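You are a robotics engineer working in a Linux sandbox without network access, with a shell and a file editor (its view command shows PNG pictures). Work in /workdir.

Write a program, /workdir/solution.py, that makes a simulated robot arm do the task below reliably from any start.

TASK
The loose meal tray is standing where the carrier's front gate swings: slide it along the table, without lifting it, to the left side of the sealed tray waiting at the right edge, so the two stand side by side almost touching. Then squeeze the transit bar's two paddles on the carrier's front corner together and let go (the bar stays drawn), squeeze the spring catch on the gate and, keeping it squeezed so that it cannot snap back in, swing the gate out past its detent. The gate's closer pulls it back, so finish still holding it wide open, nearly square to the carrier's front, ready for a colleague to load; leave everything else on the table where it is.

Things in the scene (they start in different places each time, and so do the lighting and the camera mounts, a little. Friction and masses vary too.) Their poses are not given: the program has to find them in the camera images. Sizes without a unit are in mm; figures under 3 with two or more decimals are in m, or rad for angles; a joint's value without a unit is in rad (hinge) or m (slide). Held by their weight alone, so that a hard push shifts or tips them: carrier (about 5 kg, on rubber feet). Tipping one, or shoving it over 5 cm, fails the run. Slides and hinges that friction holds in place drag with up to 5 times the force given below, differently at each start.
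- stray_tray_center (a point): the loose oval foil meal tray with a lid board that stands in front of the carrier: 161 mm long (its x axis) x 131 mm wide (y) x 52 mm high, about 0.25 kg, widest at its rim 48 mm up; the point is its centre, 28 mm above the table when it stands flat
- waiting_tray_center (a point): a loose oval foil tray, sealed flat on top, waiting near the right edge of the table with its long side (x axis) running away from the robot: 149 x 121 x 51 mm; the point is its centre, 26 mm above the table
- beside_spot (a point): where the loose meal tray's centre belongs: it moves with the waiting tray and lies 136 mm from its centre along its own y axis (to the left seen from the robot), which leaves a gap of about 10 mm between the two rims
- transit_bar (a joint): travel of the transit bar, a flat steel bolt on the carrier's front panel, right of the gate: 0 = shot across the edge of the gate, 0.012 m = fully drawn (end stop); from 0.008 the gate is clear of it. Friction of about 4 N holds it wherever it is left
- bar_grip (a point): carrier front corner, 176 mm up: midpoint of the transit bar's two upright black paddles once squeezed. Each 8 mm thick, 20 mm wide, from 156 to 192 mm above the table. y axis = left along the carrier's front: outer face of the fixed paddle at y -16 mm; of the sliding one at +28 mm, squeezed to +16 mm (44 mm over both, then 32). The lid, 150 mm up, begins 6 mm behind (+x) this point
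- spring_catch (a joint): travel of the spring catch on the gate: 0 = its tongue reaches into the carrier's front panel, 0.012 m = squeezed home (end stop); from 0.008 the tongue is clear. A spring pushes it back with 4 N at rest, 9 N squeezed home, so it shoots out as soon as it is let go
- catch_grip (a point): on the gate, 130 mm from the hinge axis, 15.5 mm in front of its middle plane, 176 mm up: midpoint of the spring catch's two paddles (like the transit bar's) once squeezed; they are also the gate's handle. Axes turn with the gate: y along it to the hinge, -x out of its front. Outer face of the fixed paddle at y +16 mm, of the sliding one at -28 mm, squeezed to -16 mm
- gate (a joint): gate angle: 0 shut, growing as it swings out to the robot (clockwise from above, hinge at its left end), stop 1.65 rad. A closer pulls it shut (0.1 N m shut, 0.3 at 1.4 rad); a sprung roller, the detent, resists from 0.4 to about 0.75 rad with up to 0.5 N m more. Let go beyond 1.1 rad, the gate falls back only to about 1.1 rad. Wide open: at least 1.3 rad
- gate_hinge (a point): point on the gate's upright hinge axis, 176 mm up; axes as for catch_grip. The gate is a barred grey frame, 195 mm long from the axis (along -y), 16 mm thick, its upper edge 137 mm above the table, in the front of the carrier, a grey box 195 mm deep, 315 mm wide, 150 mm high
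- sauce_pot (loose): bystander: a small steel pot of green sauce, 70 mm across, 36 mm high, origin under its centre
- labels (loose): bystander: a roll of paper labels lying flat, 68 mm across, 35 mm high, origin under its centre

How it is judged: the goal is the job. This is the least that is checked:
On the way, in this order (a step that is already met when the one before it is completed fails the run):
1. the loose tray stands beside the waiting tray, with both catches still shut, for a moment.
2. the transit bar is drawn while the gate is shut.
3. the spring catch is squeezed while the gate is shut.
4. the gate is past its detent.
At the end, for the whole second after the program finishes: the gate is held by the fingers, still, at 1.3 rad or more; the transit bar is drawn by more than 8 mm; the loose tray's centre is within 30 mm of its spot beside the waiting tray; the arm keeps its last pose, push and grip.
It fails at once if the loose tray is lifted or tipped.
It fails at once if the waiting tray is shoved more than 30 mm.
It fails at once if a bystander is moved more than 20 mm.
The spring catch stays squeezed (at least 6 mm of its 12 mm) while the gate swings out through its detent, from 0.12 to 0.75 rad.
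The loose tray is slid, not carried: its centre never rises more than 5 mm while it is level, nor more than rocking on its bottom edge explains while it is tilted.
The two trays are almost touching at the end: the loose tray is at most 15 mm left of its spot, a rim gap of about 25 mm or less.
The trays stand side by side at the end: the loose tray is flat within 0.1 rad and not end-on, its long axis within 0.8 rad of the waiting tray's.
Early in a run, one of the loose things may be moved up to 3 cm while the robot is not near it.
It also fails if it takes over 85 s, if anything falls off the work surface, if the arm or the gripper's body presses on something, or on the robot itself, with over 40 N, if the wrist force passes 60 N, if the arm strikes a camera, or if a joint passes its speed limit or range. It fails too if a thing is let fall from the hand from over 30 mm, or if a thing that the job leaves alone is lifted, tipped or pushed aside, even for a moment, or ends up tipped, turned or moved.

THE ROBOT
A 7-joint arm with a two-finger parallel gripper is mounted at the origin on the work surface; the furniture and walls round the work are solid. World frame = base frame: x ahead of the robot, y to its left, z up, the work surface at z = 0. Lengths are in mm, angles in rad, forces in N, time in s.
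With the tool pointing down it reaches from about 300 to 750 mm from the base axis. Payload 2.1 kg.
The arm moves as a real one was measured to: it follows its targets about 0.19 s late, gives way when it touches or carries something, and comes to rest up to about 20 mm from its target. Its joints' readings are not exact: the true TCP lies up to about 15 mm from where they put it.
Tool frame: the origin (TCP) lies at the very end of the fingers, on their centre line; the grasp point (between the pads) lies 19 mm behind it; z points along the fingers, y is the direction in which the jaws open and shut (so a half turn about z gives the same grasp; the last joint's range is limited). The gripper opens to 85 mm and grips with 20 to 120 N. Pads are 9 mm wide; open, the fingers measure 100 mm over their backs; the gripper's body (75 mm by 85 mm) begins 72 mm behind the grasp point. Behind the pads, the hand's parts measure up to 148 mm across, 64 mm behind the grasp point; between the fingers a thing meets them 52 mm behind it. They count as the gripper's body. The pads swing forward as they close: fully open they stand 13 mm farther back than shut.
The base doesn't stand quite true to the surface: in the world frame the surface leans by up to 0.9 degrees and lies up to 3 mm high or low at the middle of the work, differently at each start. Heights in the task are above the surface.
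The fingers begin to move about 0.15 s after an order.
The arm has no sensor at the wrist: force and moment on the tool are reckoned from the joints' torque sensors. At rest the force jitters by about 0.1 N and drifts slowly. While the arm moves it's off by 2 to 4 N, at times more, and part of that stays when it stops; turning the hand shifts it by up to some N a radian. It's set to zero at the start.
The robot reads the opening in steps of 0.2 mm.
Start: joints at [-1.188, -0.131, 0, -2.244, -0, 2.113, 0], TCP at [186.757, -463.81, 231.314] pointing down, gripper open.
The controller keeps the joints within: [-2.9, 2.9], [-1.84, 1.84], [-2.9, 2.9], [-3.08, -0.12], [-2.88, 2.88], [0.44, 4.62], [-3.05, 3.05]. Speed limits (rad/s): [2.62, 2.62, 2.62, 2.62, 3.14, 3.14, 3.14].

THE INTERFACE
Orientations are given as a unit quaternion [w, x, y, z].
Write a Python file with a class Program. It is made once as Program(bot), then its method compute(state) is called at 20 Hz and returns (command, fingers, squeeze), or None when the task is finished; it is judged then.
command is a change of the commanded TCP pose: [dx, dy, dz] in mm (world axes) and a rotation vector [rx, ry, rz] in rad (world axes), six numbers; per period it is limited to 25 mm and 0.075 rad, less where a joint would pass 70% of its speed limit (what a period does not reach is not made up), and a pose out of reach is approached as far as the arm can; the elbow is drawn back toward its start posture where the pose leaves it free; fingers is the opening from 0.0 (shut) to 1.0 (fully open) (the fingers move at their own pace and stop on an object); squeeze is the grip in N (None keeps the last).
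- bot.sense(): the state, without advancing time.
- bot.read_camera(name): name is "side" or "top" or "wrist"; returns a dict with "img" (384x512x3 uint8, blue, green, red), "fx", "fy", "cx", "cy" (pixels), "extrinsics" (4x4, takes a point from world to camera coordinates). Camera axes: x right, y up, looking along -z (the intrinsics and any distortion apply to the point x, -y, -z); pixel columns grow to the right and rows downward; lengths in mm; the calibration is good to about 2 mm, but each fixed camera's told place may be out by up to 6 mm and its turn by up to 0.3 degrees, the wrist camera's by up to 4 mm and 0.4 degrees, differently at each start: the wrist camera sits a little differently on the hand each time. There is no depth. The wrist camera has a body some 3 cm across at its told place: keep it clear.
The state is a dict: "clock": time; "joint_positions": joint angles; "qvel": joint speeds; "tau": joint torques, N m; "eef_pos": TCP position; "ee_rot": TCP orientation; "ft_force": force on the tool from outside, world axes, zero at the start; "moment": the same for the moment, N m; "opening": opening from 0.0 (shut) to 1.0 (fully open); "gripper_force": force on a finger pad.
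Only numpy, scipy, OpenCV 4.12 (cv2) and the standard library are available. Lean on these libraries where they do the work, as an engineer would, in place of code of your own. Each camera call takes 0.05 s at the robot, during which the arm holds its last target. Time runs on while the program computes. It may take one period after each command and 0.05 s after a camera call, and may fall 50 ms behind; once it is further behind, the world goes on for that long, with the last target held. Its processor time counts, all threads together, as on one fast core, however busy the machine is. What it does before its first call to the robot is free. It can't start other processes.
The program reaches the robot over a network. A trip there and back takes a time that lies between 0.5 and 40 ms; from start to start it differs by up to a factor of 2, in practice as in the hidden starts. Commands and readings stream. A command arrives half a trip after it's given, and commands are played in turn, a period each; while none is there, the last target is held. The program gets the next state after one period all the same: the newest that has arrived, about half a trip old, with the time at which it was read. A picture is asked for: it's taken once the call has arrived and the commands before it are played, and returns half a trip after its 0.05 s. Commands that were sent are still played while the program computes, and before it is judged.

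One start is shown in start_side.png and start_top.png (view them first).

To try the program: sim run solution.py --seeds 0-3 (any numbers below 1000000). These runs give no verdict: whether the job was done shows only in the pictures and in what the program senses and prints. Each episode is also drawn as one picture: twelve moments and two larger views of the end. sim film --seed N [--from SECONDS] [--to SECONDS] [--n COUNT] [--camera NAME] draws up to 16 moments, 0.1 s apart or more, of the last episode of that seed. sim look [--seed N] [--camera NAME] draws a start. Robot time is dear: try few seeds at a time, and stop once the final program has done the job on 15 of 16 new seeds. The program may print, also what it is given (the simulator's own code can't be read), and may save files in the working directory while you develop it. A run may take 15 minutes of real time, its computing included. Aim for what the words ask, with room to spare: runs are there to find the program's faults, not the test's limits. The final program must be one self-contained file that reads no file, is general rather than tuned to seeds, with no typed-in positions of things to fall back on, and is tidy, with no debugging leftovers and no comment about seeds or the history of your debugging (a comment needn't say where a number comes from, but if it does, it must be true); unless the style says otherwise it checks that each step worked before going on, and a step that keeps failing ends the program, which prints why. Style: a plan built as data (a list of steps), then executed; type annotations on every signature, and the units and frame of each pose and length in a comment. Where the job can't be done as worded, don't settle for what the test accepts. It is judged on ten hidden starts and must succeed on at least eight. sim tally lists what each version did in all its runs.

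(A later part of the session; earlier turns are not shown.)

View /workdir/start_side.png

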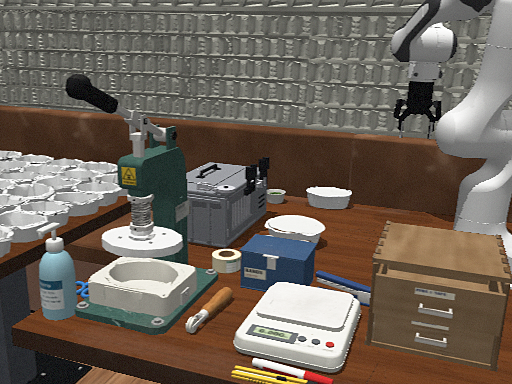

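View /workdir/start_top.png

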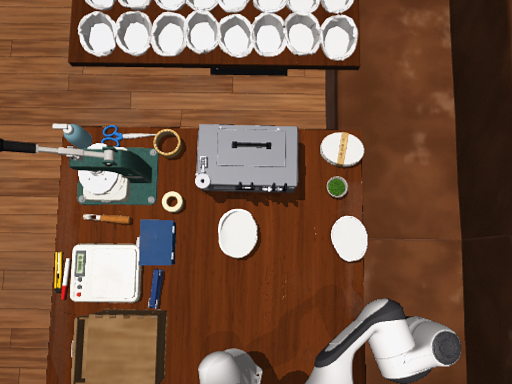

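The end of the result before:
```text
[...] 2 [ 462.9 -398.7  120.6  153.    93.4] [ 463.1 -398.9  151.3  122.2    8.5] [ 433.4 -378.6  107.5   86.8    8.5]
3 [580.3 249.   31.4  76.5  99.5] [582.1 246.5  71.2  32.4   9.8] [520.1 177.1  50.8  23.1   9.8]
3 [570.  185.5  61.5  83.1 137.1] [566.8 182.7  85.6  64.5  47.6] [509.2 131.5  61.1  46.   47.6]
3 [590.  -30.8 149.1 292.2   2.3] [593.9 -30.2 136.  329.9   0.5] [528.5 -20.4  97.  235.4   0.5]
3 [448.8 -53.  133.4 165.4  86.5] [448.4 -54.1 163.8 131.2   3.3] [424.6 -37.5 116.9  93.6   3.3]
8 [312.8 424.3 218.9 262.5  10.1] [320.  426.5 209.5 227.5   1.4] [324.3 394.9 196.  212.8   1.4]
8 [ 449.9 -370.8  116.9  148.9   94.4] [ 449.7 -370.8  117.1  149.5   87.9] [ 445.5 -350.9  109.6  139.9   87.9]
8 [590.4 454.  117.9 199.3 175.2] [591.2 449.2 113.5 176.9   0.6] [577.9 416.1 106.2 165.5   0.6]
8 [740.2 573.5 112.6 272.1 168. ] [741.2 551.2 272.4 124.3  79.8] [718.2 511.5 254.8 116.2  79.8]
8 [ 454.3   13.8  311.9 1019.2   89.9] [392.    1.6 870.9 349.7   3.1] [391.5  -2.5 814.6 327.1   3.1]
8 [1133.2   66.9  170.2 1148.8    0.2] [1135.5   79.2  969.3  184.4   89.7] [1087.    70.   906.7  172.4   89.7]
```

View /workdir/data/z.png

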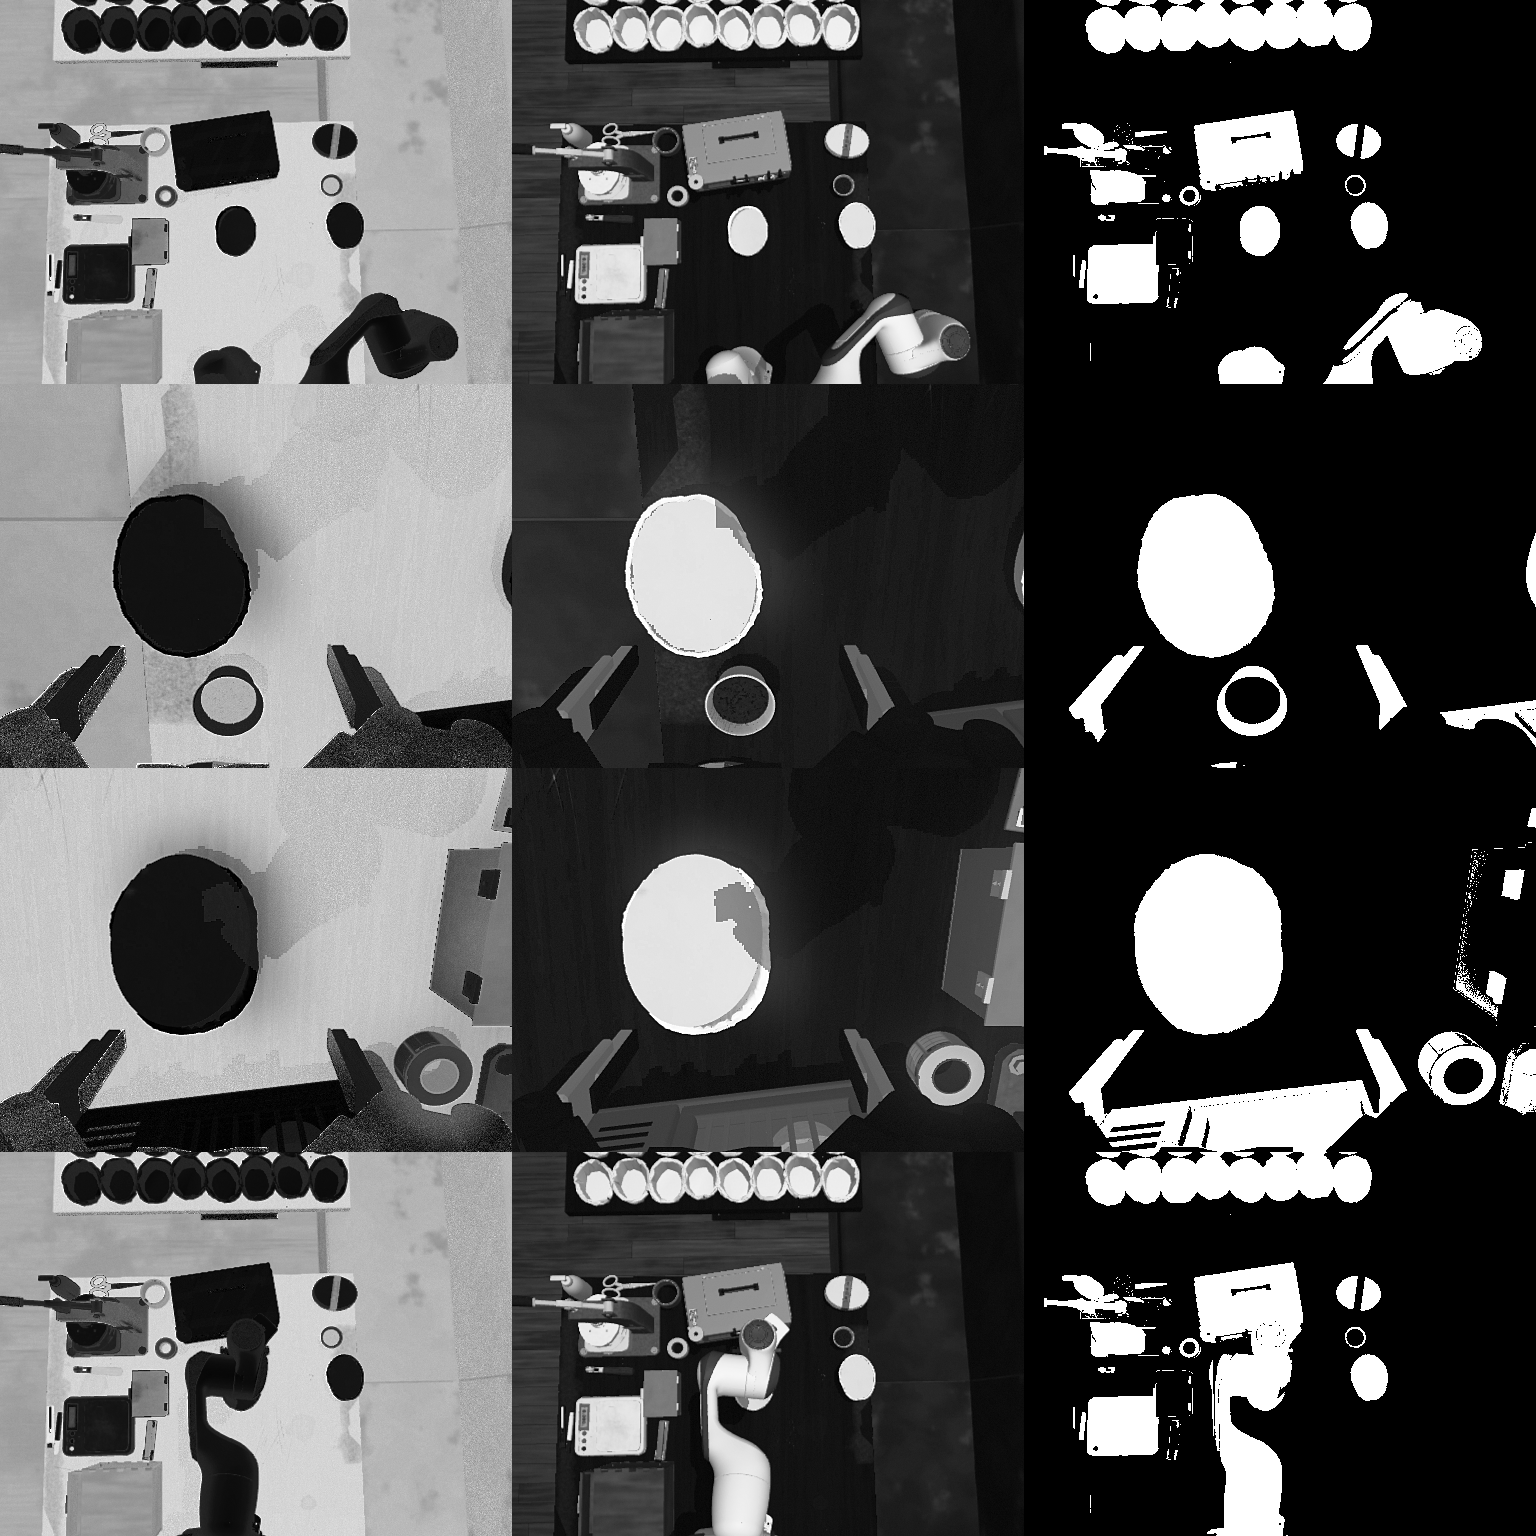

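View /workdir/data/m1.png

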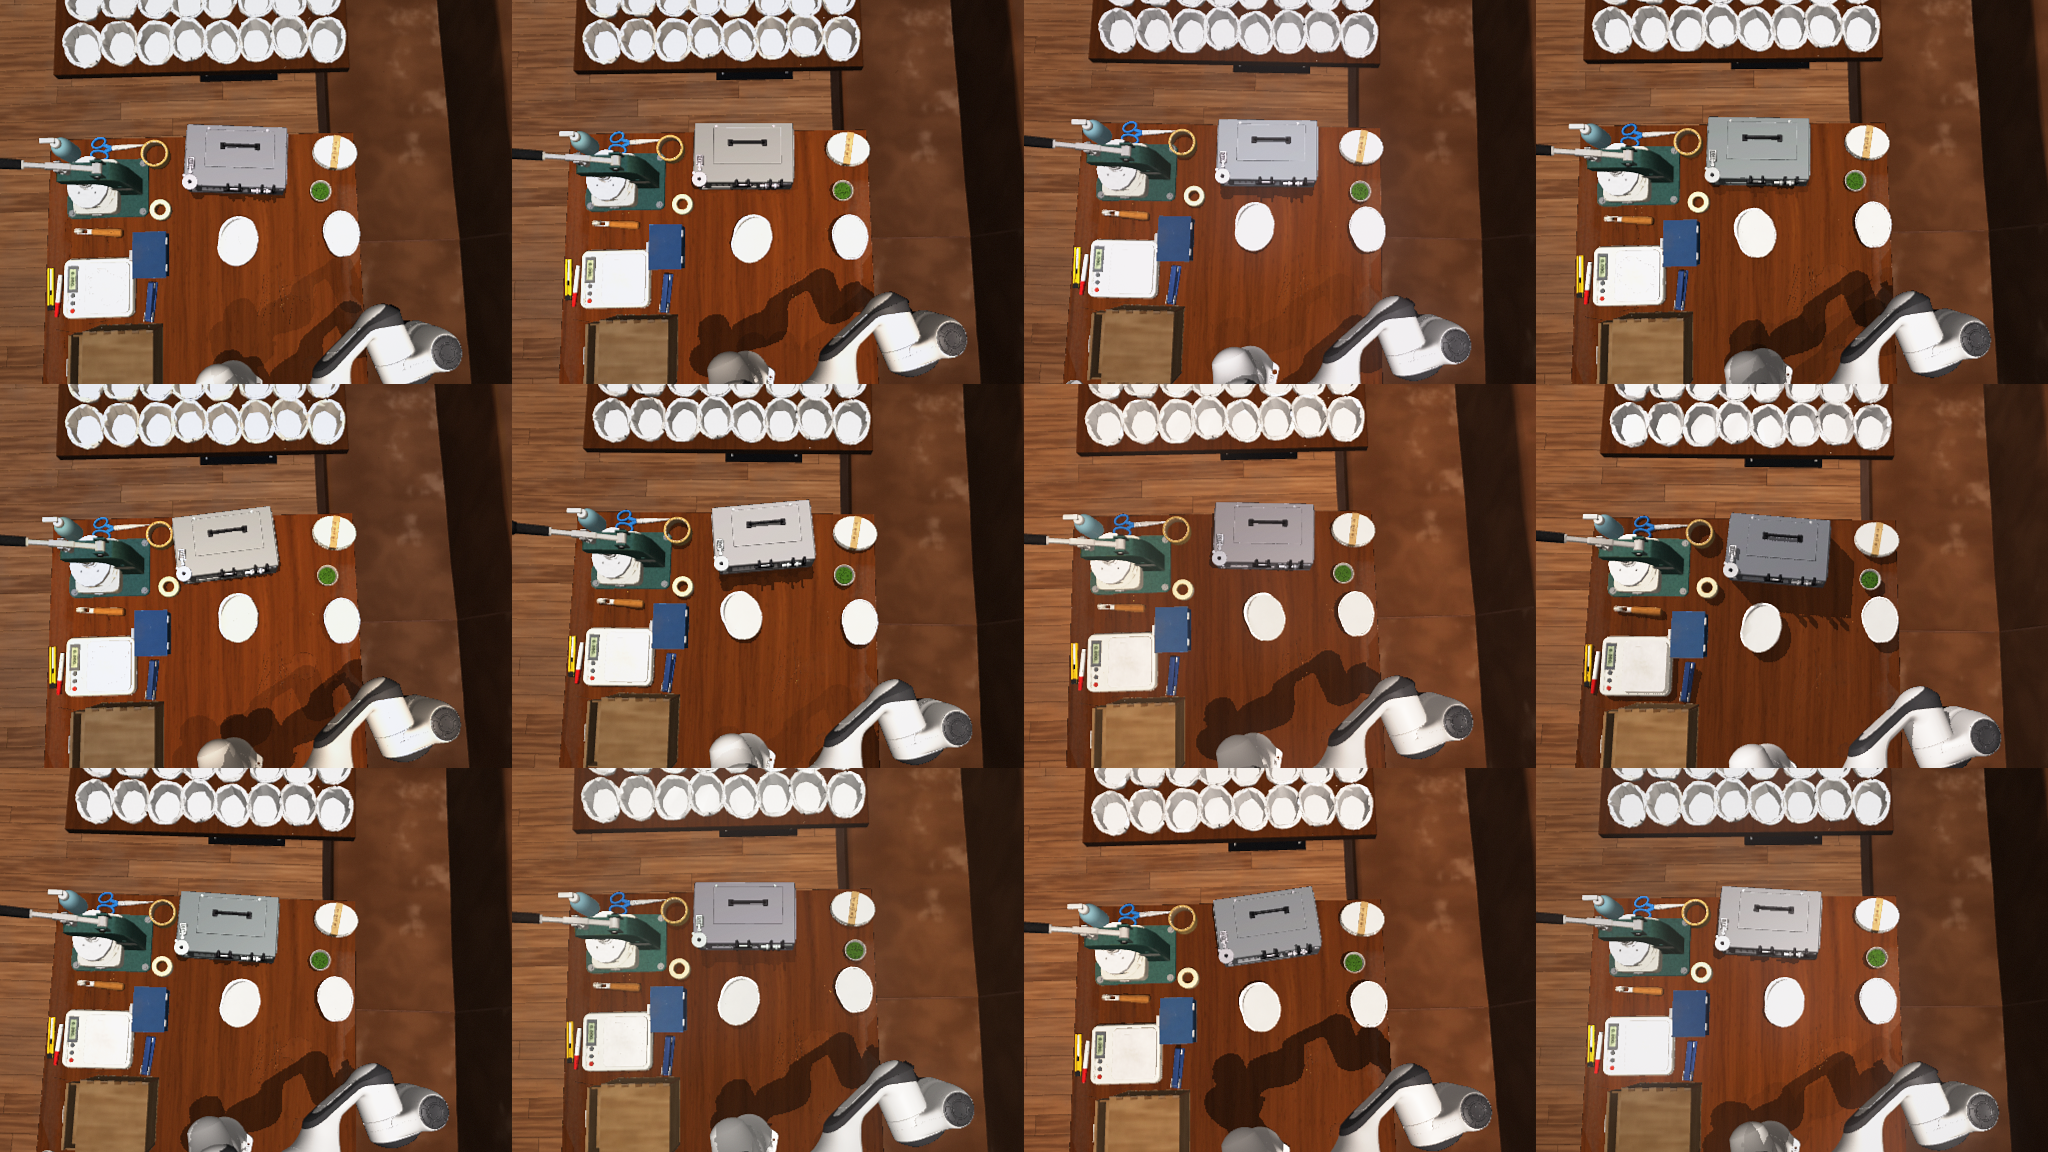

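```bash
cd /workdir; cat > solution.py <<'E'
"""Slide the loose tray beside the waiting one, unlatch the carrier and hold its gate open.

Lengths are in mm, angles in rad, forces in N and times in s throughout.

A pose is [x, y, z, yaw] of an upright frame within another frame. The frames are:
  world    the robot's base: x ahead, y left, z up
  tray     origin on the table under the tray's centre, x along its long axis
  carrier  origin on the table on the gate's hinge axis, x into the box, y left along its front
  hand     origin at the TCP with the fingers pointing down, y along the jaws' travel, z up
  tool     the robot's own tool frame: the hand frame turned half a turn about x

The top camera only tells the arm where to look. Every contact is aimed with the wrist camera,
which shares the errors of the joint readings, so that they mostly cancel.
"""

from dataclasses import dataclass
from functools import partial
from itertools import product
from typing import Any, Callable, Iterator, Optional, Sequence

import cv2
import numpy as np
from numpy.typing import ArrayLike
from scipy.ndimage import map_coordinates
from scipy.optimize import least_squares
from scipy.spatial.transform import Rotation

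Array = np.ndarray
Pose = np.ndarray  # [x, y, z] mm and yaw rad
Command = tuple[Array, float, float]  # TCP change (mm, rad, world axes), opening 0..1, grip N
Motion = Iterator[Command]

PERIOD = 0.05  # s

# Arm and gripper.
REACH = (300.0, 750.0)  # mm from the base axis
TRAVEL_SPEED = 220.0  # mm/s, mean over a move
NEAR_SPEED = 70.0  # mm/s, mean over a move that may touch something
TURN_SPEED = 0.7  # rad/s, mean over a move
FULL_OPENING = 85.0  # mm between the pads
GRIP = 60.0  # N
BUMP_FORCE = 20.0  # N, the change of force on the tool that stops a move
PAD_SIZE = (9.0, 1.3, 45.0)  # mm, tool frame: the black facing of a finger
OPEN_PAD_CENTRES = ((0.0, 43.15, -35.5), (0.0, -43.15, -35.5))  # mm, tool frame

# Trays.
LOOSE_SIZE = (161.0, 131.0)  # mm, tray frame x and y
WAITING_SIZE = (149.0, 121.0)  # mm, tray frame x and y
RIM_HEIGHT = 49.0  # mm above the table
OVAL_FULLNESS = 1.012  # size of the ellipse that best fits a rim, over the rim's size
BESIDE = 136.0  # mm along y of the waiting tray's frame: where the loose tray belongs
STAGING_GAP = 35.0  # mm further along that y: where the first push ends
PUSH_POSE = (0.0, 62.0, 20.0, -np.pi / 2)  # hand in the tray frame, both open fingers on the rim
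PUSH_RUN_UP = 20.0  # mm back along the hand's x, where it comes down and goes up
OVER_TRAYS = 70.0  # mm above the pushing pose
TRAY_VIEW_HEIGHT = 230.0  # mm, world z of the TCP when looking at one tray
PAIR_VIEW_HEIGHT = 340.0  # mm, world z of the TCP when looking at both

# Carrier.
LID_SIZE = (195.0, 315.0)  # mm, carrier frame x and y
LID_HEIGHT = 150.0  # mm above the table
LID_BACK = (186.0, -137.0)  # mm, carrier frame: middle of the lid's back edge
HINGE_CAP = (6.3, 161.0)  # mm: radius and height above the table of the dark cap on the hinge
PADDLE_SIZE = (20.0, 8.0, 36.0)  # mm, carrier frame
PADDLE_ROUNDING = 2.5  # mm, radius of a paddle's edges
PADDLE_X, PADDLE_Z = -15.5, 174.0  # mm, carrier frame: centre of every paddle
LATCH_TRAVEL = 12.0  # mm along the carrier's y
SQUEEZED_WIDTH = 32.0  # mm over both paddles of a latch that is squeezed home
STRADDLE_OPENING = 66.0  # mm between the pads on their way down round a latch
GRIP_HEIGHT = 163.0  # mm, carrier frame z of the TCP on a latch
HOVER_HEIGHT = 220.0  # mm, carrier frame z of the TCP clear above a latch
CARRIER_VIEW = (5.0, -130.0, 330.0, 0.0)  # hand in the carrier frame, seeing its whole front
OPEN_ANGLE = 1.52  # rad, gate angle at the end
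SWING_SPEED = 0.3  # rad/s, mean over the swing


class StepFailed(Exception):
    """A step did not have its intended effect; the message says why."""


@dataclass(frozen=True)
class Step:
    """One entry of the plan: stages run in turn, each raising StepFailed if it did not work."""

    name: str
    stages: Sequence[Callable[[], Motion]]
    tries: int = 3


@dataclass(frozen=True)
class Latch:
    """A fixed and a sliding paddle on the carrier's front."""

    name: str
    grip_y: float  # mm, carrier frame: midpoint of the paddles once squeezed
    side: int  # +1 if the sliding paddle is the left one, -1 if the right


BAR = Latch("transit bar", -247.5, +1)
CATCH = Latch("spring catch", -130.0, -1)


def require(condition: bool, reason: str) -> None:
    """Fail the current step unless the condition holds."""
    if not condition:
        raise StepFailed(reason)


# ---------------------------------------------------------------------------------- geometry


def place(frame: Pose, points: ArrayLike) -> Array:
    """Points (mm) given in a frame, expressed in that frame's parent."""
    return Rotation.from_rotvec([0.0, 0.0, frame[3]]).apply(points) + frame[:3]


def compose(frame: Pose, pose: ArrayLike) -> Pose:
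    """A pose given in a frame, expressed in that frame's parent."""
    return np.r_[place(frame, pose[:3]), frame[3] + pose[3]]


def relative(frame: Pose, pose: Pose) -> Pose:
    """A pose given in a frame's parent, expressed in that frame."""
    return compose(np.array([0.0, 0.0, 0.0, -frame[3]]), pose - np.r_[frame[:3], 0.0])


def box(centre: ArrayLike, size: ArrayLike, rounding: float = 0.0) -> Array:
    """Points (mm, in the centre's frame) whose convex hull is a box with rounded edges."""
    fan = np.array([v for v in product((0.0, 0.4, 1.0), repeat=3) if max(v) == 1.0])
    fan /= np.linalg.norm(fan, axis=1, keepdims=True)
    corner = np.divide(size, 2) + rounding * (fan - 1.0)
    return np.vstack([corner * signs for signs in product((-1, 1), repeat=3)]) + centre


def paddles(latch: Latch, travel: float) -> list[Array]:
    """The fixed and the sliding paddle (mm, carrier frame) at a given travel (mm)."""
    half = (SQUEEZED_WIDTH - PADDLE_SIZE[1]) / 2
    return [
        box((PADDLE_X, latch.grip_y + latch.side * y, PADDLE_Z), PADDLE_SIZE, PADDLE_ROUNDING)
        for y in (-half, half + LATCH_TRAVEL - travel)
    ]


def carrier_marks(bar_travel: float) -> list[Array]:
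    """The carrier's dark parts (mm, carrier frame): four paddles and the hinge cap."""
    radius, height = HINGE_CAP
    turn = np.linspace(0.0, 2 * np.pi, 24, endpoint=False)
    cap = np.c_[radius * np.cos(turn), radius * np.sin(turn), np.full_like(turn, height)]
    return [*paddles(BAR, bar_travel), *paddles(CATCH, 0.0), cap]


# ------------------------------------------------------------------------------------ vision


class View:
    """A picture with its pinhole model."""

    def __init__(self, shot: dict[str, Any], shift: ArrayLike = (0.0, 0.0, 0.0)) -> None:
        """`shift` (mm, world axes) corrects the camera's told place."""
        to_world = np.linalg.inv(shot["extrinsics"])
        lens = np.array([[shot["fx"], 0, shot["cx"]], [0, shot["fy"], shot["cy"]], [0, 0, 1]])
        self.image = shot["img"]
        self.brightness = cv2.cvtColor(self.image, cv2.COLOR_BGR2HSV)[..., 2].astype(np.float32)
        self.eye = to_world[:3, 3] + shift  # mm, world
        self.matrix = lens @ np.diag([1, -1, -1]) @ to_world[:3, :3].T  # world ray to pixel

    def project(self, points: Array) -> Array:
        """Pixels (column, row) of points (mm, world)."""
        rays = (points - self.eye) @ self.matrix.T
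        return rays[..., :2] / rays[..., 2:]

    def sample(self, pixels: Array) -> Array:
        """Brightness at fractional pixels (column, row)."""
        where = [pixels[..., 1], pixels[..., 0]]
        return map_coordinates(self.brightness, where, order=1, mode="nearest")

    def grey_shapes(self, height: float, cell: float, rounding: float) -> list[Array]:
        """Outlines (mm, world x and y) of the white and grey things on the brown table.

        They are drawn on the level plane at world z = `height` mm, in cells of `cell` mm. Parts
        too narrow for a disc of radius `rounding` mm are cut off, which parts touching things.
        """
        to_pixel = self.matrix @ np.c_[np.eye(3)[:, :2], [0.0, 0.0, height] - self.eye]
        rows, columns = self.brightness.shape
        corners = np.array([list(product((0.0, columns), (0.0, rows)))])
        seen = cv2.perspectiveTransform(corners, np.linalg.inv(to_pixel))[0]  # mm, world
        origin, cells = seen.min(axis=0), (np.ptp(seen, axis=0) / cell).astype(int)
        grid = np.array([[cell, 0, origin[0]], [0, cell, origin[1]], [0, 0, 1]])

        grey = cv2.inRange(cv2.cvtColor(self.image, cv2.COLOR_BGR2HSV), (0, 0, 50), (180, 75, 255))
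        flags = cv2.INTER_LINEAR | cv2.WARP_INVERSE_MAP
        mask = np.uint8(cv2.warpPerspective(grey, to_pixel @ grid, tuple(cells), flags=flags) > 127)
        contours, _ = cv2.findContours(mask, cv2.RETR_EXTERNAL, cv2.CHAIN_APPROX_SIMPLE)
        cv2.drawContours(mask, contours, -1, 1, cv2.FILLED)

        depth = cv2.distanceTransform(mask, cv2.DIST_L2, 5) * cell
        count, cores = cv2.connectedComponents(np.uint8(depth > rounding))
        shapes = []
        for core in range(1, count):
            away = cv2.distanceTransform(np.uint8(cores != core), cv2.DIST_L2, 5) * cell
            whole = np.uint8(away <= rounding)
            contours, _ = cv2.findContours(whole, cv2.RETR_EXTERNAL, cv2.CHAIN_APPROX_NONE)
            shapes.append(np.float32(contours[0][:, 0] * cell + origin))
        return shapes


def find_trays(view: View, size: tuple[float, float], cell: float) -> list[Pose]:
    """World poses of the ovals of about `size` mm; their apparent size gives their height."""
    trays = []
    for shape in view.grey_shapes(RIM_HEIGHT, cell, rounding=35.0):
        centre, (width, length), degrees = cv2.fitEllipse(shape)
        scales = np.array([length, width]) / size / OVAL_FULLNESS
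        if np.all(np.abs(scales - 1.0) < 0.13):
            rim = view.eye + (np.r_[centre, RIM_HEIGHT] - view.eye) / scales.mean()  # mm, world
            trays.append(np.r_[rim[:2], rim[2] - RIM_HEIGHT, np.radians(degrees - 90.0)])
    return trays


def find_tray_near(view: View, size: tuple[float, float], expected: Pose, name: str) -> Pose:
    """World pose of the tray of `size` mm that stands near an expected world pose."""
    trays = find_trays(view, size, cell=1.0)
    misses = [np.linalg.norm((tray - expected)[:2]) for tray in trays]  # mm
    require(min(misses, default=np.inf) < 80.0, f"the {name} tray is not where it was expected")
    return trays[int(np.argmin(misses))]


def find_carrier(view: View) -> Pose:
    """Rough world pose of the carrier, from its lid's outline in the top view."""
    for shape in view.grey_shapes(LID_HEIGHT, cell=3.0, rounding=35.0):
        centre, sides, degrees = cv2.minAreaRect(shape)
        quarters = round(degrees / 90.0)
        depth, width = np.roll(sides, quarters)  # mm; the depth includes the front seen aslant
        if abs(width - LID_SIZE[1]) < 25.0 and -15.0 < depth - LID_SIZE[0] < 45.0:
            middle = np.r_[centre, 0.0, np.radians(degrees - 90.0 * quarters)]
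            return compose(middle, (depth / 2 - LID_BACK[0], -LID_BACK[1], 0.0, 0.0))
    raise StepFailed("the top camera does not show the carrier")


def silhouette(view: View, solids: Sequence[Array], pose: Pose) -> tuple[Array, Array]:
    """Points (mm, the solids' frame) on the outlines of convex solids at a world pose.

    Each comes with the outline's outward unit normal in the image.
    """
    points, normals = [], []
    for solid in solids:
        pixels = view.project(place(pose, solid))
        hull = cv2.convexHull(np.float32(pixels), returnPoints=False).ravel()
        hull = np.r_[hull, hull[0]]
        sides = np.diff(pixels[hull], axis=0)
        lengths = np.linalg.norm(sides, axis=1)
        arc = np.r_[0.0, np.cumsum(lengths)]
        stations = np.arange(0.5, arc[-1], 2.0)  # px along the outline
        side = np.searchsorted(arc, stations) - 1
        points.append(np.column_stack([np.interp(stations, arc, axis) for axis in solid[hull].T]))
        normals.append(sides[side, ::-1] * [1, -1] / lengths[side, None])
    return np.vstack(points), np.vstack(normals)


def dark_edges(view: View, pixels: Array, normals: Array, reach: float) -> tuple[Array, Array]:
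    """The strongest dark-to-light edge within `reach` px along each normal, and which exist."""
    steps = np.arange(-reach - 1.0, reach + 1.1, 0.25)  # px
    profiles = view.sample(pixels[:, None] + normals[:, None] * steps[:, None])
    inner, outer, middles = profiles[:, :-8], profiles[:, 8:], steps[4:-4]
    rise = np.where(outer > 1.35 * inner + 2.0, outer - inner, 0.0)
    peaks = middles[rise.argmax(axis=1)]
    weights = np.clip(outer - inner - rise.max(axis=1, keepdims=True) / 2, 1e-6, None)
    weights *= np.abs(middles - peaks[:, None]) <= 1.5
    offsets = weights @ middles / weights.sum(axis=1)
    return pixels + normals * offsets[:, None], np.abs(peaks) < reach


def search_dark(view: View, solids: Sequence[Array], guess: Pose, span: float) -> Pose:
    """Shift a world pose by up to `span` mm in x and y to where the dark solids stand out most."""
    points, normals = silhouette(view, solids, guess)
    points, normals = place(guess, points[::2]), normals[::2]
    ticks = np.linspace(-span, span, 41)
    shifts = np.array(list(product(ticks, ticks, [0.0])))  # mm, world axes
    pixels = view.project(points + shifts[:, None])
    inner, outer = view.sample(pixels - 3.0 * normals), view.sample(pixels + 3.0 * normals)
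    contrast = ((outer - inner) / (outer + inner + 10.0)).sum(axis=1)
    return guess + np.r_[shifts[contrast.argmax()], 0.0]


def fit_dark(view: View, solids: Sequence[Array], guess: Pose, free: list[int], name: str) -> Pose:
    """World pose at which dark convex solids match their outlines in the view.

    Only the `free` components of the pose, taken in the guess's own frame, are changed.
    """
    basis = np.eye(4)[free]
    pose = guess

    def misses(change: Array) -> Array:
        """Distance (px) of each outline point from its edge."""
        moved = view.project(place(compose(pose, change @ basis), points))
        return ((moved - edges) * normals).sum(axis=1)[found]

    for reach in (8.0, 5.0, 3.0, 2.5):  # px
        points, normals = silhouette(view, solids, pose)
        edges, found = dark_edges(view, view.project(place(pose, points)), normals, reach)
        require(found.mean() > 0.3, f"the wrist camera does not show the {name}")
        fit = least_squares(
            misses, np.zeros(len(free)), loss="cauchy", f_scale=reach / 5, x_scale="jac", ftol=1e-4
        )
        pose = compose(pose, fit.x @ basis)
    matched = np.sum(np.abs(fit.fun) < 1.0) / len(points)
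    require(matched > 0.4, f"only {matched:.0%} of the outline of the {name} matches the picture")
    return pose


# ------------------------------------------------------------------------------------ motion


class Arm:
    """Turns hand poses into the robot's stream of pose changes, fingers always pointing down."""

    def __init__(self, state: dict[str, Any]) -> None:
        self.state = state
        self.goal = self.pose()  # where the hand is meant to be, world
        self.jaws = FULL_OPENING  # mm, the ordered opening

    def rotation(self) -> Rotation:
        """Orientation of the tool frame in the world, as read."""
        return Rotation.from_quat(self.state["ee_rot"], scalar_first=True)

    def pose(self) -> Pose:
        """World pose of the hand, as read."""
        x_axis = self.rotation().apply([1.0, 0.0, 0.0])
        return np.r_[self.state["eef_pos"], np.arctan2(x_axis[1], x_axis[0])]

    def opening(self) -> float:
        """Distance between the pads (mm), as read."""
        return self.state["opening"] * FULL_OPENING

    def is_still(self) -> bool:
        """Whether every joint is practically at rest."""
        return bool(np.abs(self.state["qvel"]).max() < 0.012)

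    def command(self, shift: ArrayLike, turn: ArrayLike) -> Command:
        """One period's order: a shift (mm) and a rotation vector (rad), in world axes."""
        return np.r_[shift, turn], self.jaws / FULL_OPENING, GRIP

    def wait(self, duration: float) -> Motion:
        """Hold the present target for `duration` s."""
        for _ in range(round(duration / PERIOD)):
            yield self.command(np.zeros(3), np.zeros(3))

    def rest(self) -> Motion:
        """Wait, for up to 1.5 s, until the arm has caught up with its target."""
        yield from self.wait(0.3)
        for _ in range(24):
            if self.is_still():
                return
            yield from self.wait(PERIOD)

    def follow(self, path: Callable[[float], Pose], duration: float, limit: float) -> Motion:
        """Run smoothly through the world poses path(0..1); stop at a force change of `limit` N."""
        resting = np.array(self.state["ft_force"])
        for phase in np.linspace(0.0, np.pi, round(duration / PERIOD) + 1)[1:]:
            force = np.linalg.norm(self.state["ft_force"] - resting)
            require(force < limit, f"the hand met a resistance of {force:.0f} N")
            goal = path((1.0 - np.cos(phase)) / 2)
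            change, self.goal = goal - self.goal, goal
            yield self.command(change[:3], (0.0, 0.0, change[3]))

    def move(self, goal: Pose, speed: float = TRAVEL_SPEED, limit: float = BUMP_FORCE) -> Motion:
        """Move in a straight line to a world pose at a mean `speed` in mm/s."""
        start, change = self.goal, goal - self.goal
        duration = max(np.linalg.norm(change[:3]) / speed, abs(change[3]) / TURN_SPEED, 0.5)
        yield from self.follow(lambda share: start + share * change, duration, limit)

    def rise(self, height: float) -> Motion:
        """Go straight up to world z = `height` mm, unless already that high."""
        if self.goal[2] < height - 1.0:
            goal = np.r_[self.goal[:2], height, self.goal[3]]
            yield from self.move(goal, 1.5 * NEAR_SPEED, 2 * BUMP_FORCE)

    def settle(self, tolerance: float) -> Motion:
        """Trim the target against sag and friction, aiming for `tolerance` mm from the goal."""
        yield from self.wait(0.35)
        wanted = Rotation.from_euler("xz", [np.pi, self.goal[3]])
        for _ in range(30):
            shift = self.goal[:3] - self.state["eef_pos"]  # mm, world axes
            turn = (wanted * self.rotation().inv()).as_rotvec()  # rad, world axes
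            miss = np.linalg.norm(shift)
            if miss < tolerance and np.linalg.norm(turn) < 0.012:
                break
            yield self.command(np.clip(0.1 * shift, -0.6, 0.6), 0.1 * turn)
        require(miss < tolerance + 3.0, f"the hand stays {miss:.0f} mm from its goal")


# ----------------------------------------------------------------------------------- the job


class Program:
    """Builds the plan and plays it, one command per call."""

    carrier: Pose  # world
    loose: Pose  # world, the loose tray
    waiting: Pose  # world, the waiting tray
    pushed_to: Pose  # world, the hand at the end of its last push
    handle: Pose  # carrier frame, the hand holding the latch it squeezed last

    def __init__(self, bot: Any) -> None:
        cv2.setNumThreads(1)
        self.bot = bot
        self.arm = Arm(bot.sense())
        self.camera_shift = np.zeros(3)  # mm, tool frame: the wrist camera's true minus told place
        self.push_pose = np.array(PUSH_POSE)  # the hand in the loose tray's frame while pushing
        self.bar_travel = 0.0  # mm
        self.swung = 0.0  # rad, the gate angle ordered so far
        self.commands = self.execute(self.plan())

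    def compute(self, state: dict[str, Any]) -> Optional[Command]:
        """The next command, or None once the plan has ended."""
        self.arm.state = state
        return next(self.commands, None)

    def plan(self) -> list[Step]:
        """The job, step by step."""
        return [
            Step("survey the table", [self.survey]),
            Step("find the waiting tray", [self.sight_waiting_tray]),
            Step("calibrate the wrist camera", [self.calibrate]),
            Step("find the loose tray", [self.sight_loose_tray]),
            Step(
                "slide the loose tray across",
                [partial(self.slide, STAGING_GAP), partial(self.check_trays, STAGING_GAP, 45, 45)],
            ),
            Step(
                "close the gap between the trays",
                [partial(self.slide, 0.0), partial(self.check_trays, 0.0, 20, 6)],
            ),
            Step("find the carrier's front", [self.sight_carrier]),
            Step(
                "draw the transit bar",
                [partial(self.straddle, BAR), partial(self.squeeze, BAR), self.check_bar],
            ),
            Step(
                "squeeze the spring catch",
                [partial(self.straddle, CATCH), partial(self.squeeze, CATCH)],
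            ),
            Step("swing the gate open and hold it", [self.swing, self.check_gate]),
        ]

    def execute(self, plan: Sequence[Step]) -> Motion:
        """Run the steps in order; one that keeps failing ends the program."""
        for step in plan:
            for attempt in range(1, step.tries + 1):
                try:
                    for stage in step.stages:
                        yield from stage()
                    break
                except StepFailed as failure:
                    if attempt == step.tries:
                        print(f"Stopped, could not {step.name}: {failure}.")
                        return
                    print(f"Trying again to {step.name}: {failure}.")
                    yield from self.arm.rest()
        print("Done: the trays are side by side, the bar is drawn and the gate is held open.")

    # Looking.

    def wrist_view(self) -> View:
        """A picture from the wrist camera, with its mounting error taken out."""
        return View(self.bot.read_camera("wrist"), self.arm.rotation().apply(self.camera_shift))

    def survey(self) -> Motion:
        """Find the carrier and both trays roughly, from above."""
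        yield from self.arm.wait(PERIOD)
        view = View(self.bot.read_camera("top"))
        self.carrier = find_carrier(view)
        size = tuple(np.mean([LOOSE_SIZE, WAITING_SIZE], axis=0))
        trays = [
            tray
            for tray in find_trays(view, size, cell=3.0)
            if relative(self.carrier, tray)[0] < 0.0 and REACH[0] < np.hypot(*tray[:2]) < REACH[1]
        ]
        require(len(trays) == 2, f"{len(trays)} trays are seen before the carrier instead of 2")
        self.waiting, self.loose = sorted(trays, key=lambda tray: tray[1])

    def calibrate(self) -> Motion:
        """Find the wrist camera's place on the hand from where it sees the open finger pads."""
        yield from self.arm.wait(PERIOD)
        view = View(self.bot.read_camera("wrist"))
        tool = self.arm.rotation()
        pads = [tool.apply(box(centre, PAD_SIZE)) for centre in OPEN_PAD_CENTRES]  # mm from TCP
        told = np.r_[self.arm.pose()[:3], 0.0]  # the TCP with world axes
        seen = fit_dark(view, pads, search_dark(view, pads, told, 8.0), [0, 1, 2], "finger pads")
        shift = tool.inv().apply((told - seen)[:3])  # mm, tool frame
        require(np.linalg.norm(shift) < 12.0, "the finger pads appear far from their place")
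        self.camera_shift = shift

    def hover_over(self, tray: Pose, height: float) -> Motion:
        """Bring the TCP to rest at world z = `height` mm, the camera aimed at a world pose."""
        yield from self.arm.move(np.r_[tray[:2], height, PUSH_POSE[3]])
        yield from self.arm.rest()

    def sight_waiting_tray(self) -> Motion:
        """Measure the waiting tray from close by."""
        yield from self.hover_over(self.waiting, TRAY_VIEW_HEIGHT)
        self.waiting = find_tray_near(self.wrist_view(), WAITING_SIZE, self.waiting, "waiting")

    def sight_loose_tray(self) -> Motion:
        """Measure the loose tray from close by."""
        yield from self.hover_over(self.loose, TRAY_VIEW_HEIGHT)
        self.loose = find_tray_near(self.wrist_view(), LOOSE_SIZE, self.loose, "loose")

    def sight_carrier(self) -> Motion:
        """Measure the carrier's pose from its paddles and its hinge."""
        yield from self.arm.move(compose(self.carrier, CARRIER_VIEW))
        yield from self.arm.rest()
        view, marks = self.wrist_view(), carrier_marks(self.bar_travel)
        rough = search_dark(view, marks, self.carrier, 50.0)
        self.carrier = fit_dark(view, marks, rough, [0, 1, 2, 3], "paddles and hinge")

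    # The tray.

    def leave_tray(self) -> Motion:
        """Back the fingers off the rim and lift them clear, if they are down."""
        clear = self.loose[2] + PUSH_POSE[2] + OVER_TRAYS  # mm, world z
        if self.arm.goal[2] < clear - 1.0:
            back = compose(self.arm.goal, (-PUSH_RUN_UP, 0.0, 0.0, 0.0))
            yield from self.arm.move(back, NEAR_SPEED, 2 * BUMP_FORCE)
            yield from self.arm.rise(clear)

    def slide(self, short: float) -> Motion:
        """Push the loose tray, cradled by the open fingers, to `short` mm left of its spot."""
        yield from self.leave_tray()
        spot = compose(self.waiting, (0.0, BESIDE + short, 0.0, 0.0))  # world
        start = compose(compose(self.loose, self.push_pose), (-PUSH_RUN_UP, 0.0, 0.0, 0.0))  # world
        yield from self.arm.move(compose(start, (0.0, 0.0, OVER_TRAYS, 0.0)))
        yield from self.arm.settle(4.0)
        yield from self.arm.move(start, NEAR_SPEED)
        yield from self.arm.settle(2.5)
        yield from self.arm.move(compose(spot, self.push_pose), NEAR_SPEED if short else 35.0)
        yield from self.arm.settle(2.0)
        self.loose, self.pushed_to = spot, self.arm.pose()
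        yield from self.leave_tray()

    def check_trays(self, short: float, along: float, across: float) -> Motion:
        """Measure both trays in one picture; the loose one should be `short` mm left of its spot.

        It may be `along` mm out in x, and `across` mm too far left, in the waiting tray's frame.
        """
        yield from self.hover_over((self.loose + self.waiting) / 2, PAIR_VIEW_HEIGHT)
        view = self.wrist_view()
        self.loose = find_tray_near(view, LOOSE_SIZE, self.loose, "loose")
        self.waiting = find_tray_near(view, WAITING_SIZE, self.waiting, "waiting")
        self.push_pose = relative(self.loose, self.pushed_to)
        self.push_pose[2] = PUSH_POSE[2]
        x, y, _, yaw = relative(self.waiting, self.loose) - (0.0, BESIDE + short, 0.0, 0.0)
        require(
            abs(x) < along and y < across and abs(yaw) < 0.5,
            f"the tray is {x:.0f} mm ahead and {y:.0f} mm left of its place, turned {yaw:.2f} rad",
        )

    # The latches.

    def let_go(self) -> Motion:
        """Open the fingers enough to pass the paddles and lift them clear."""
        self.arm.jaws = STRADDLE_OPENING
        if self.arm.opening() < STRADDLE_OPENING - 3.0:
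            yield from self.arm.wait(0.7)
            require(self.arm.opening() > STRADDLE_OPENING - 10.0, "the fingers do not open")
        yield from self.arm.rise(self.carrier[2] + HOVER_HEIGHT)

    def straddle(self, latch: Latch) -> Motion:
        """Take a close look at a latch, then lower a finger on either side of its paddles."""
        travel = self.bar_travel if latch is BAR else 0.0  # mm
        middle = latch.grip_y + latch.side * (LATCH_TRAVEL - travel) / 2  # mm, carrier frame y
        yield from self.let_go()
        yield from self.arm.move(compose(self.carrier, (PADDLE_X, middle, HOVER_HEIGHT, 0.0)))
        yield from self.arm.settle(2.0)
        yield from self.arm.rest()
        pair = paddles(latch, travel)
        self.carrier = fit_dark(self.wrist_view(), pair, self.carrier, [0, 1, 2], latch.name)
        yield from self.arm.move(compose(self.carrier, (PADDLE_X, middle, HOVER_HEIGHT - 15, 0.0)))
        grip = compose(self.carrier, (PADDLE_X, middle, GRIP_HEIGHT, 0.0))  # world
        yield from self.arm.move(grip, NEAR_SPEED / 2)
        yield from self.arm.settle(1.2)

    def squeeze(self, latch: Latch) -> Motion:
        """Close on the paddles, going along with the sliding one, and check they are home."""
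        self.arm.jaws = SQUEEZED_WIDTH + LATCH_TRAVEL + 3.0
        yield from self.arm.wait(0.4)
        self.arm.jaws = 0.0
        yield from self.arm.move(compose(self.carrier, (PADDLE_X, latch.grip_y, GRIP_HEIGHT, 0.0)))
        yield from self.arm.wait(0.3)
        yield from self.arm.rest()
        self.handle = relative(self.carrier, self.arm.pose())
        if latch is BAR:
            self.bar_travel = float(np.clip(self.gripped_travel(), 0.0, LATCH_TRAVEL))
        self.require_squeezed(latch)

    def gripped_travel(self) -> float:
        """Travel (mm) of the latch between the fingers, going by their opening."""
        return SQUEEZED_WIDTH + LATCH_TRAVEL - self.arm.opening()

    def require_squeezed(self, latch: Latch) -> None:
        """Fail unless the fingers hold both paddles squeezed home."""
        require(
            abs(self.gripped_travel() - LATCH_TRAVEL) < 3.0,
            f"the fingers are {self.arm.opening():.1f} mm apart on the {latch.name}",
        )

    def check_bar(self) -> Motion:
        """Let go of the transit bar and see that it stays drawn."""
        yield from self.let_go()
        yield from self.arm.rest()
        view = self.wrist_view()
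        fixed, sliding = (
            fit_dark(view, [paddle], self.carrier, [0, 1], "drawn transit bar")
            for paddle in paddles(BAR, LATCH_TRAVEL)
        )
        self.bar_travel = LATCH_TRAVEL - relative(fixed, sliding)[1]
        require(self.bar_travel > 9.5, f"the bar is drawn by only {self.bar_travel:.1f} mm")

    # The gate.

    def gate_angle(self) -> float:
        """The gate's angle (rad), from how far the hand holding it has gone round the hinge."""
        now = relative(self.carrier, self.arm.pose())
        return float(np.angle(complex(*self.handle[:2]) / complex(*now[:2])))

    def swing(self) -> Motion:
        """Lead the squeezed catch round the hinge by the angle that is still missing."""
        start, turn = self.swung, OPEN_ANGLE - self.gate_angle()  # rad

        def arc(share: float) -> Pose:
            """World pose of the hand at a share of the swing."""
            self.require_squeezed(CATCH)
            self.swung = start + share * turn
            gate = compose(self.carrier, (0.0, 0.0, 0.0, -self.swung))
            return compose(gate, (PADDLE_X, CATCH.grip_y, GRIP_HEIGHT, 0.0))

        yield from self.arm.follow(arc, max(abs(turn) / SWING_SPEED, 0.6), 1.5 * BUMP_FORCE)

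    def check_gate(self) -> Motion:
        """Come to rest and confirm that the gate is held wide open."""
        yield from self.arm.wait(1.0)
        yield from self.arm.rest()
        self.require_squeezed(CATCH)
        angle = self.gate_angle()
        require(abs(angle - OPEN_ANGLE) < 0.07, f"the gate stands at {angle:.2f} rad")
        require(self.arm.is_still(), "the arm has not come to rest")
E
cat > dev/suffix.py <<'E'

import pickle, hashlib, time
np.set_printoptions(precision=2,suppress=True,linewidth=160)
_P=Program; _req=require; _fit=fit_dark; _ftn=find_tray_near
def require(c,r):
    if not c or any(k in r for k in ('the tray is','bar is drawn','gate stands')): print('    chk',bool(c),r)
    if 'outline' in r: require.q=r.split()[1]
    _req(c,r)
def fit_dark(v,s,g,f,n):
    p=_fit(v,s,g,f,n); print('    fit',n,p,'d',p-g,require.q)
    Program.me.pics[-1].setdefault('ov',[]).append(v.project(place(p,silhouette(v,s,p)[0]))); return p
class Bot:
    def __init__(s,b,p): s.b=b; s.p=p
    def sense(s): return s.b.sense()
    def read_camera(s,n):
        c=s.b.read_camera(n); s.p.pics.append(dict(c,name=n,st=s.p.arm.state)); return c
class Program(_P):
    def __init__(s,bot):
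        s.pics=[];s.log=[];s.cur='';Program.me=s;super().__init__(Bot(bot,s))
    def plan(s):
        def w(f):
            def g():
                n=s.cur=getattr(f,'func',f).__name__; k=len(s.log)
                yield from f()
                F=np.array([l[2]['ft_force'] for l in s.log[k:]]); a=s.arm
                x={'survey':lambda:(s.carrier,s.loose,s.waiting),'sight_waiting_tray':lambda:(s.waiting,),'sight_loose_tray':lambda:(s.loose,),'calibrate':lambda:(s.camera_shift,),'check_trays':lambda:(s.loose,s.waiting,s.push_pose)}.get(n,lambda:('err',a.pose()-a.goal,'open',round(a.opening(),1),'F',a.state['ft_force']))()
                print(f"{a.state['clock']:.1f} {n} dF={np.linalg.norm(F-F[0],axis=1).max():.1f}",*x)
            return g
        return [Step(t.name,[w(f) for f in t.stages],t.tries) for t in super().plan()]
    def compute(s,st):
        c=super().compute(st); s.log.append((s.cur,s.arm.goal.copy(),st,c))
        if c is None:
            for n in ('wrist','side','top'): s.bot.read_camera(n)
            h=hashlib.md5(s.pics[0]['extrinsics'].tobytes()).hexdigest()[:5]; print('log',h)
            pickle.dump((s.pics,s.log,getattr(s,'carrier',None),s.camera_shift),open(f'data/r_{h}.pkl','wb'))
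        return c
E
cat > dev/go.sh <<'E'
cd /workdir; cat solution.py dev/suffix.py > dev/logged.py; sim run dev/logged.py --seeds $1 | tee -a data/out.txt
E
cat > dev/show.py <<'E'
import pickle,sys,cv2,numpy as np
P=pickle.load(open(f'data/r_{sys.argv[1]}.pkl','rb'))[0];ims=[]
for c in P:
    im=c['img'].copy()
    for o in c.get('ov',[]):
        for p in np.round(o).astype(int): cv2.circle(im,tuple(map(int,p)),0,(0,0,255))
    ims.append(im)
while len(ims)%4: ims.append(ims[0]*0)
cv2.imwrite('data/z.png',np.vstack([np.hstack(ims[i:i+4]) for i in range(0,len(ims),4)]))
E
python3 - <<'E'
import pickle,time,numpy as np,solution as S
P,L=pickle.load(open('data/e.pkl','rb'))
t=time.time();v=S.View(P[0]);c=S.find_carrier(v);print(c,v.project(S.place(c,[0,0,161])),'vs 183.7,181.5',S.find_trays(v,(155,126),3.),time.time()-t)
for i,s in((2,S.WAITING_SIZE),(3,S.LOOSE_SIZE)): t=time.time();print(S.find_trays(S.View(P[i]),s,1.),time.time()-t)
t=time.time();v=S.View(P[4]);m=S.carrier_marks(0);r=S.search_dark(v,m,c,50);print(r,S.fit_dark(v,m,r,[0,1,2,3],''),time.time()-t)
E
```

```text
[  77.3411357  -356.48253797    0.           -0.40489183] [352.68413627 350.36882917] vs 183.7,181.5 [array([ 4.55355123e+02, -3.96140367e+02, -1.30999929e+02,  8.40305887e-02]), array([ 1.07253369e+03, -3.14682165e+02,  1.11636496e+02, -1.49645152e-01]), array([ 4.38590270e+02, -1.41571546e+01,  2.40017415e+01, -3.47037853e-02])] 0.07715320587158203
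[array([ 4.63562638e+02, -3.99174559e+02, -2.26361723e+00,  6.06894465e-02])] 0.008904218673706055
[array([ 4.48144909e+02, -5.25888840e+01,  1.97213714e+00, -6.31395547e-02])] 0.010472297668457031
Traceback (most recent call last):
  File "<stdin>", line 5, in <module>
  File "/workdir/solution.py", line 300, in fit_dark
    require(found.mean() > 0.3, f"the wrist camera does not show the {name}")
    ~~~~~~~^^^^^^^^^^^^^^^^^^^^^^^^^^^^^^^^^^^^^^^^^^^^^^^^^^^^^^^^^^^^^^^^^^
  File "/workdir/solution.py", line 106, in require
    raise StepFailed(reason)
solution.StepFailed: the wrist camera does not show the
```

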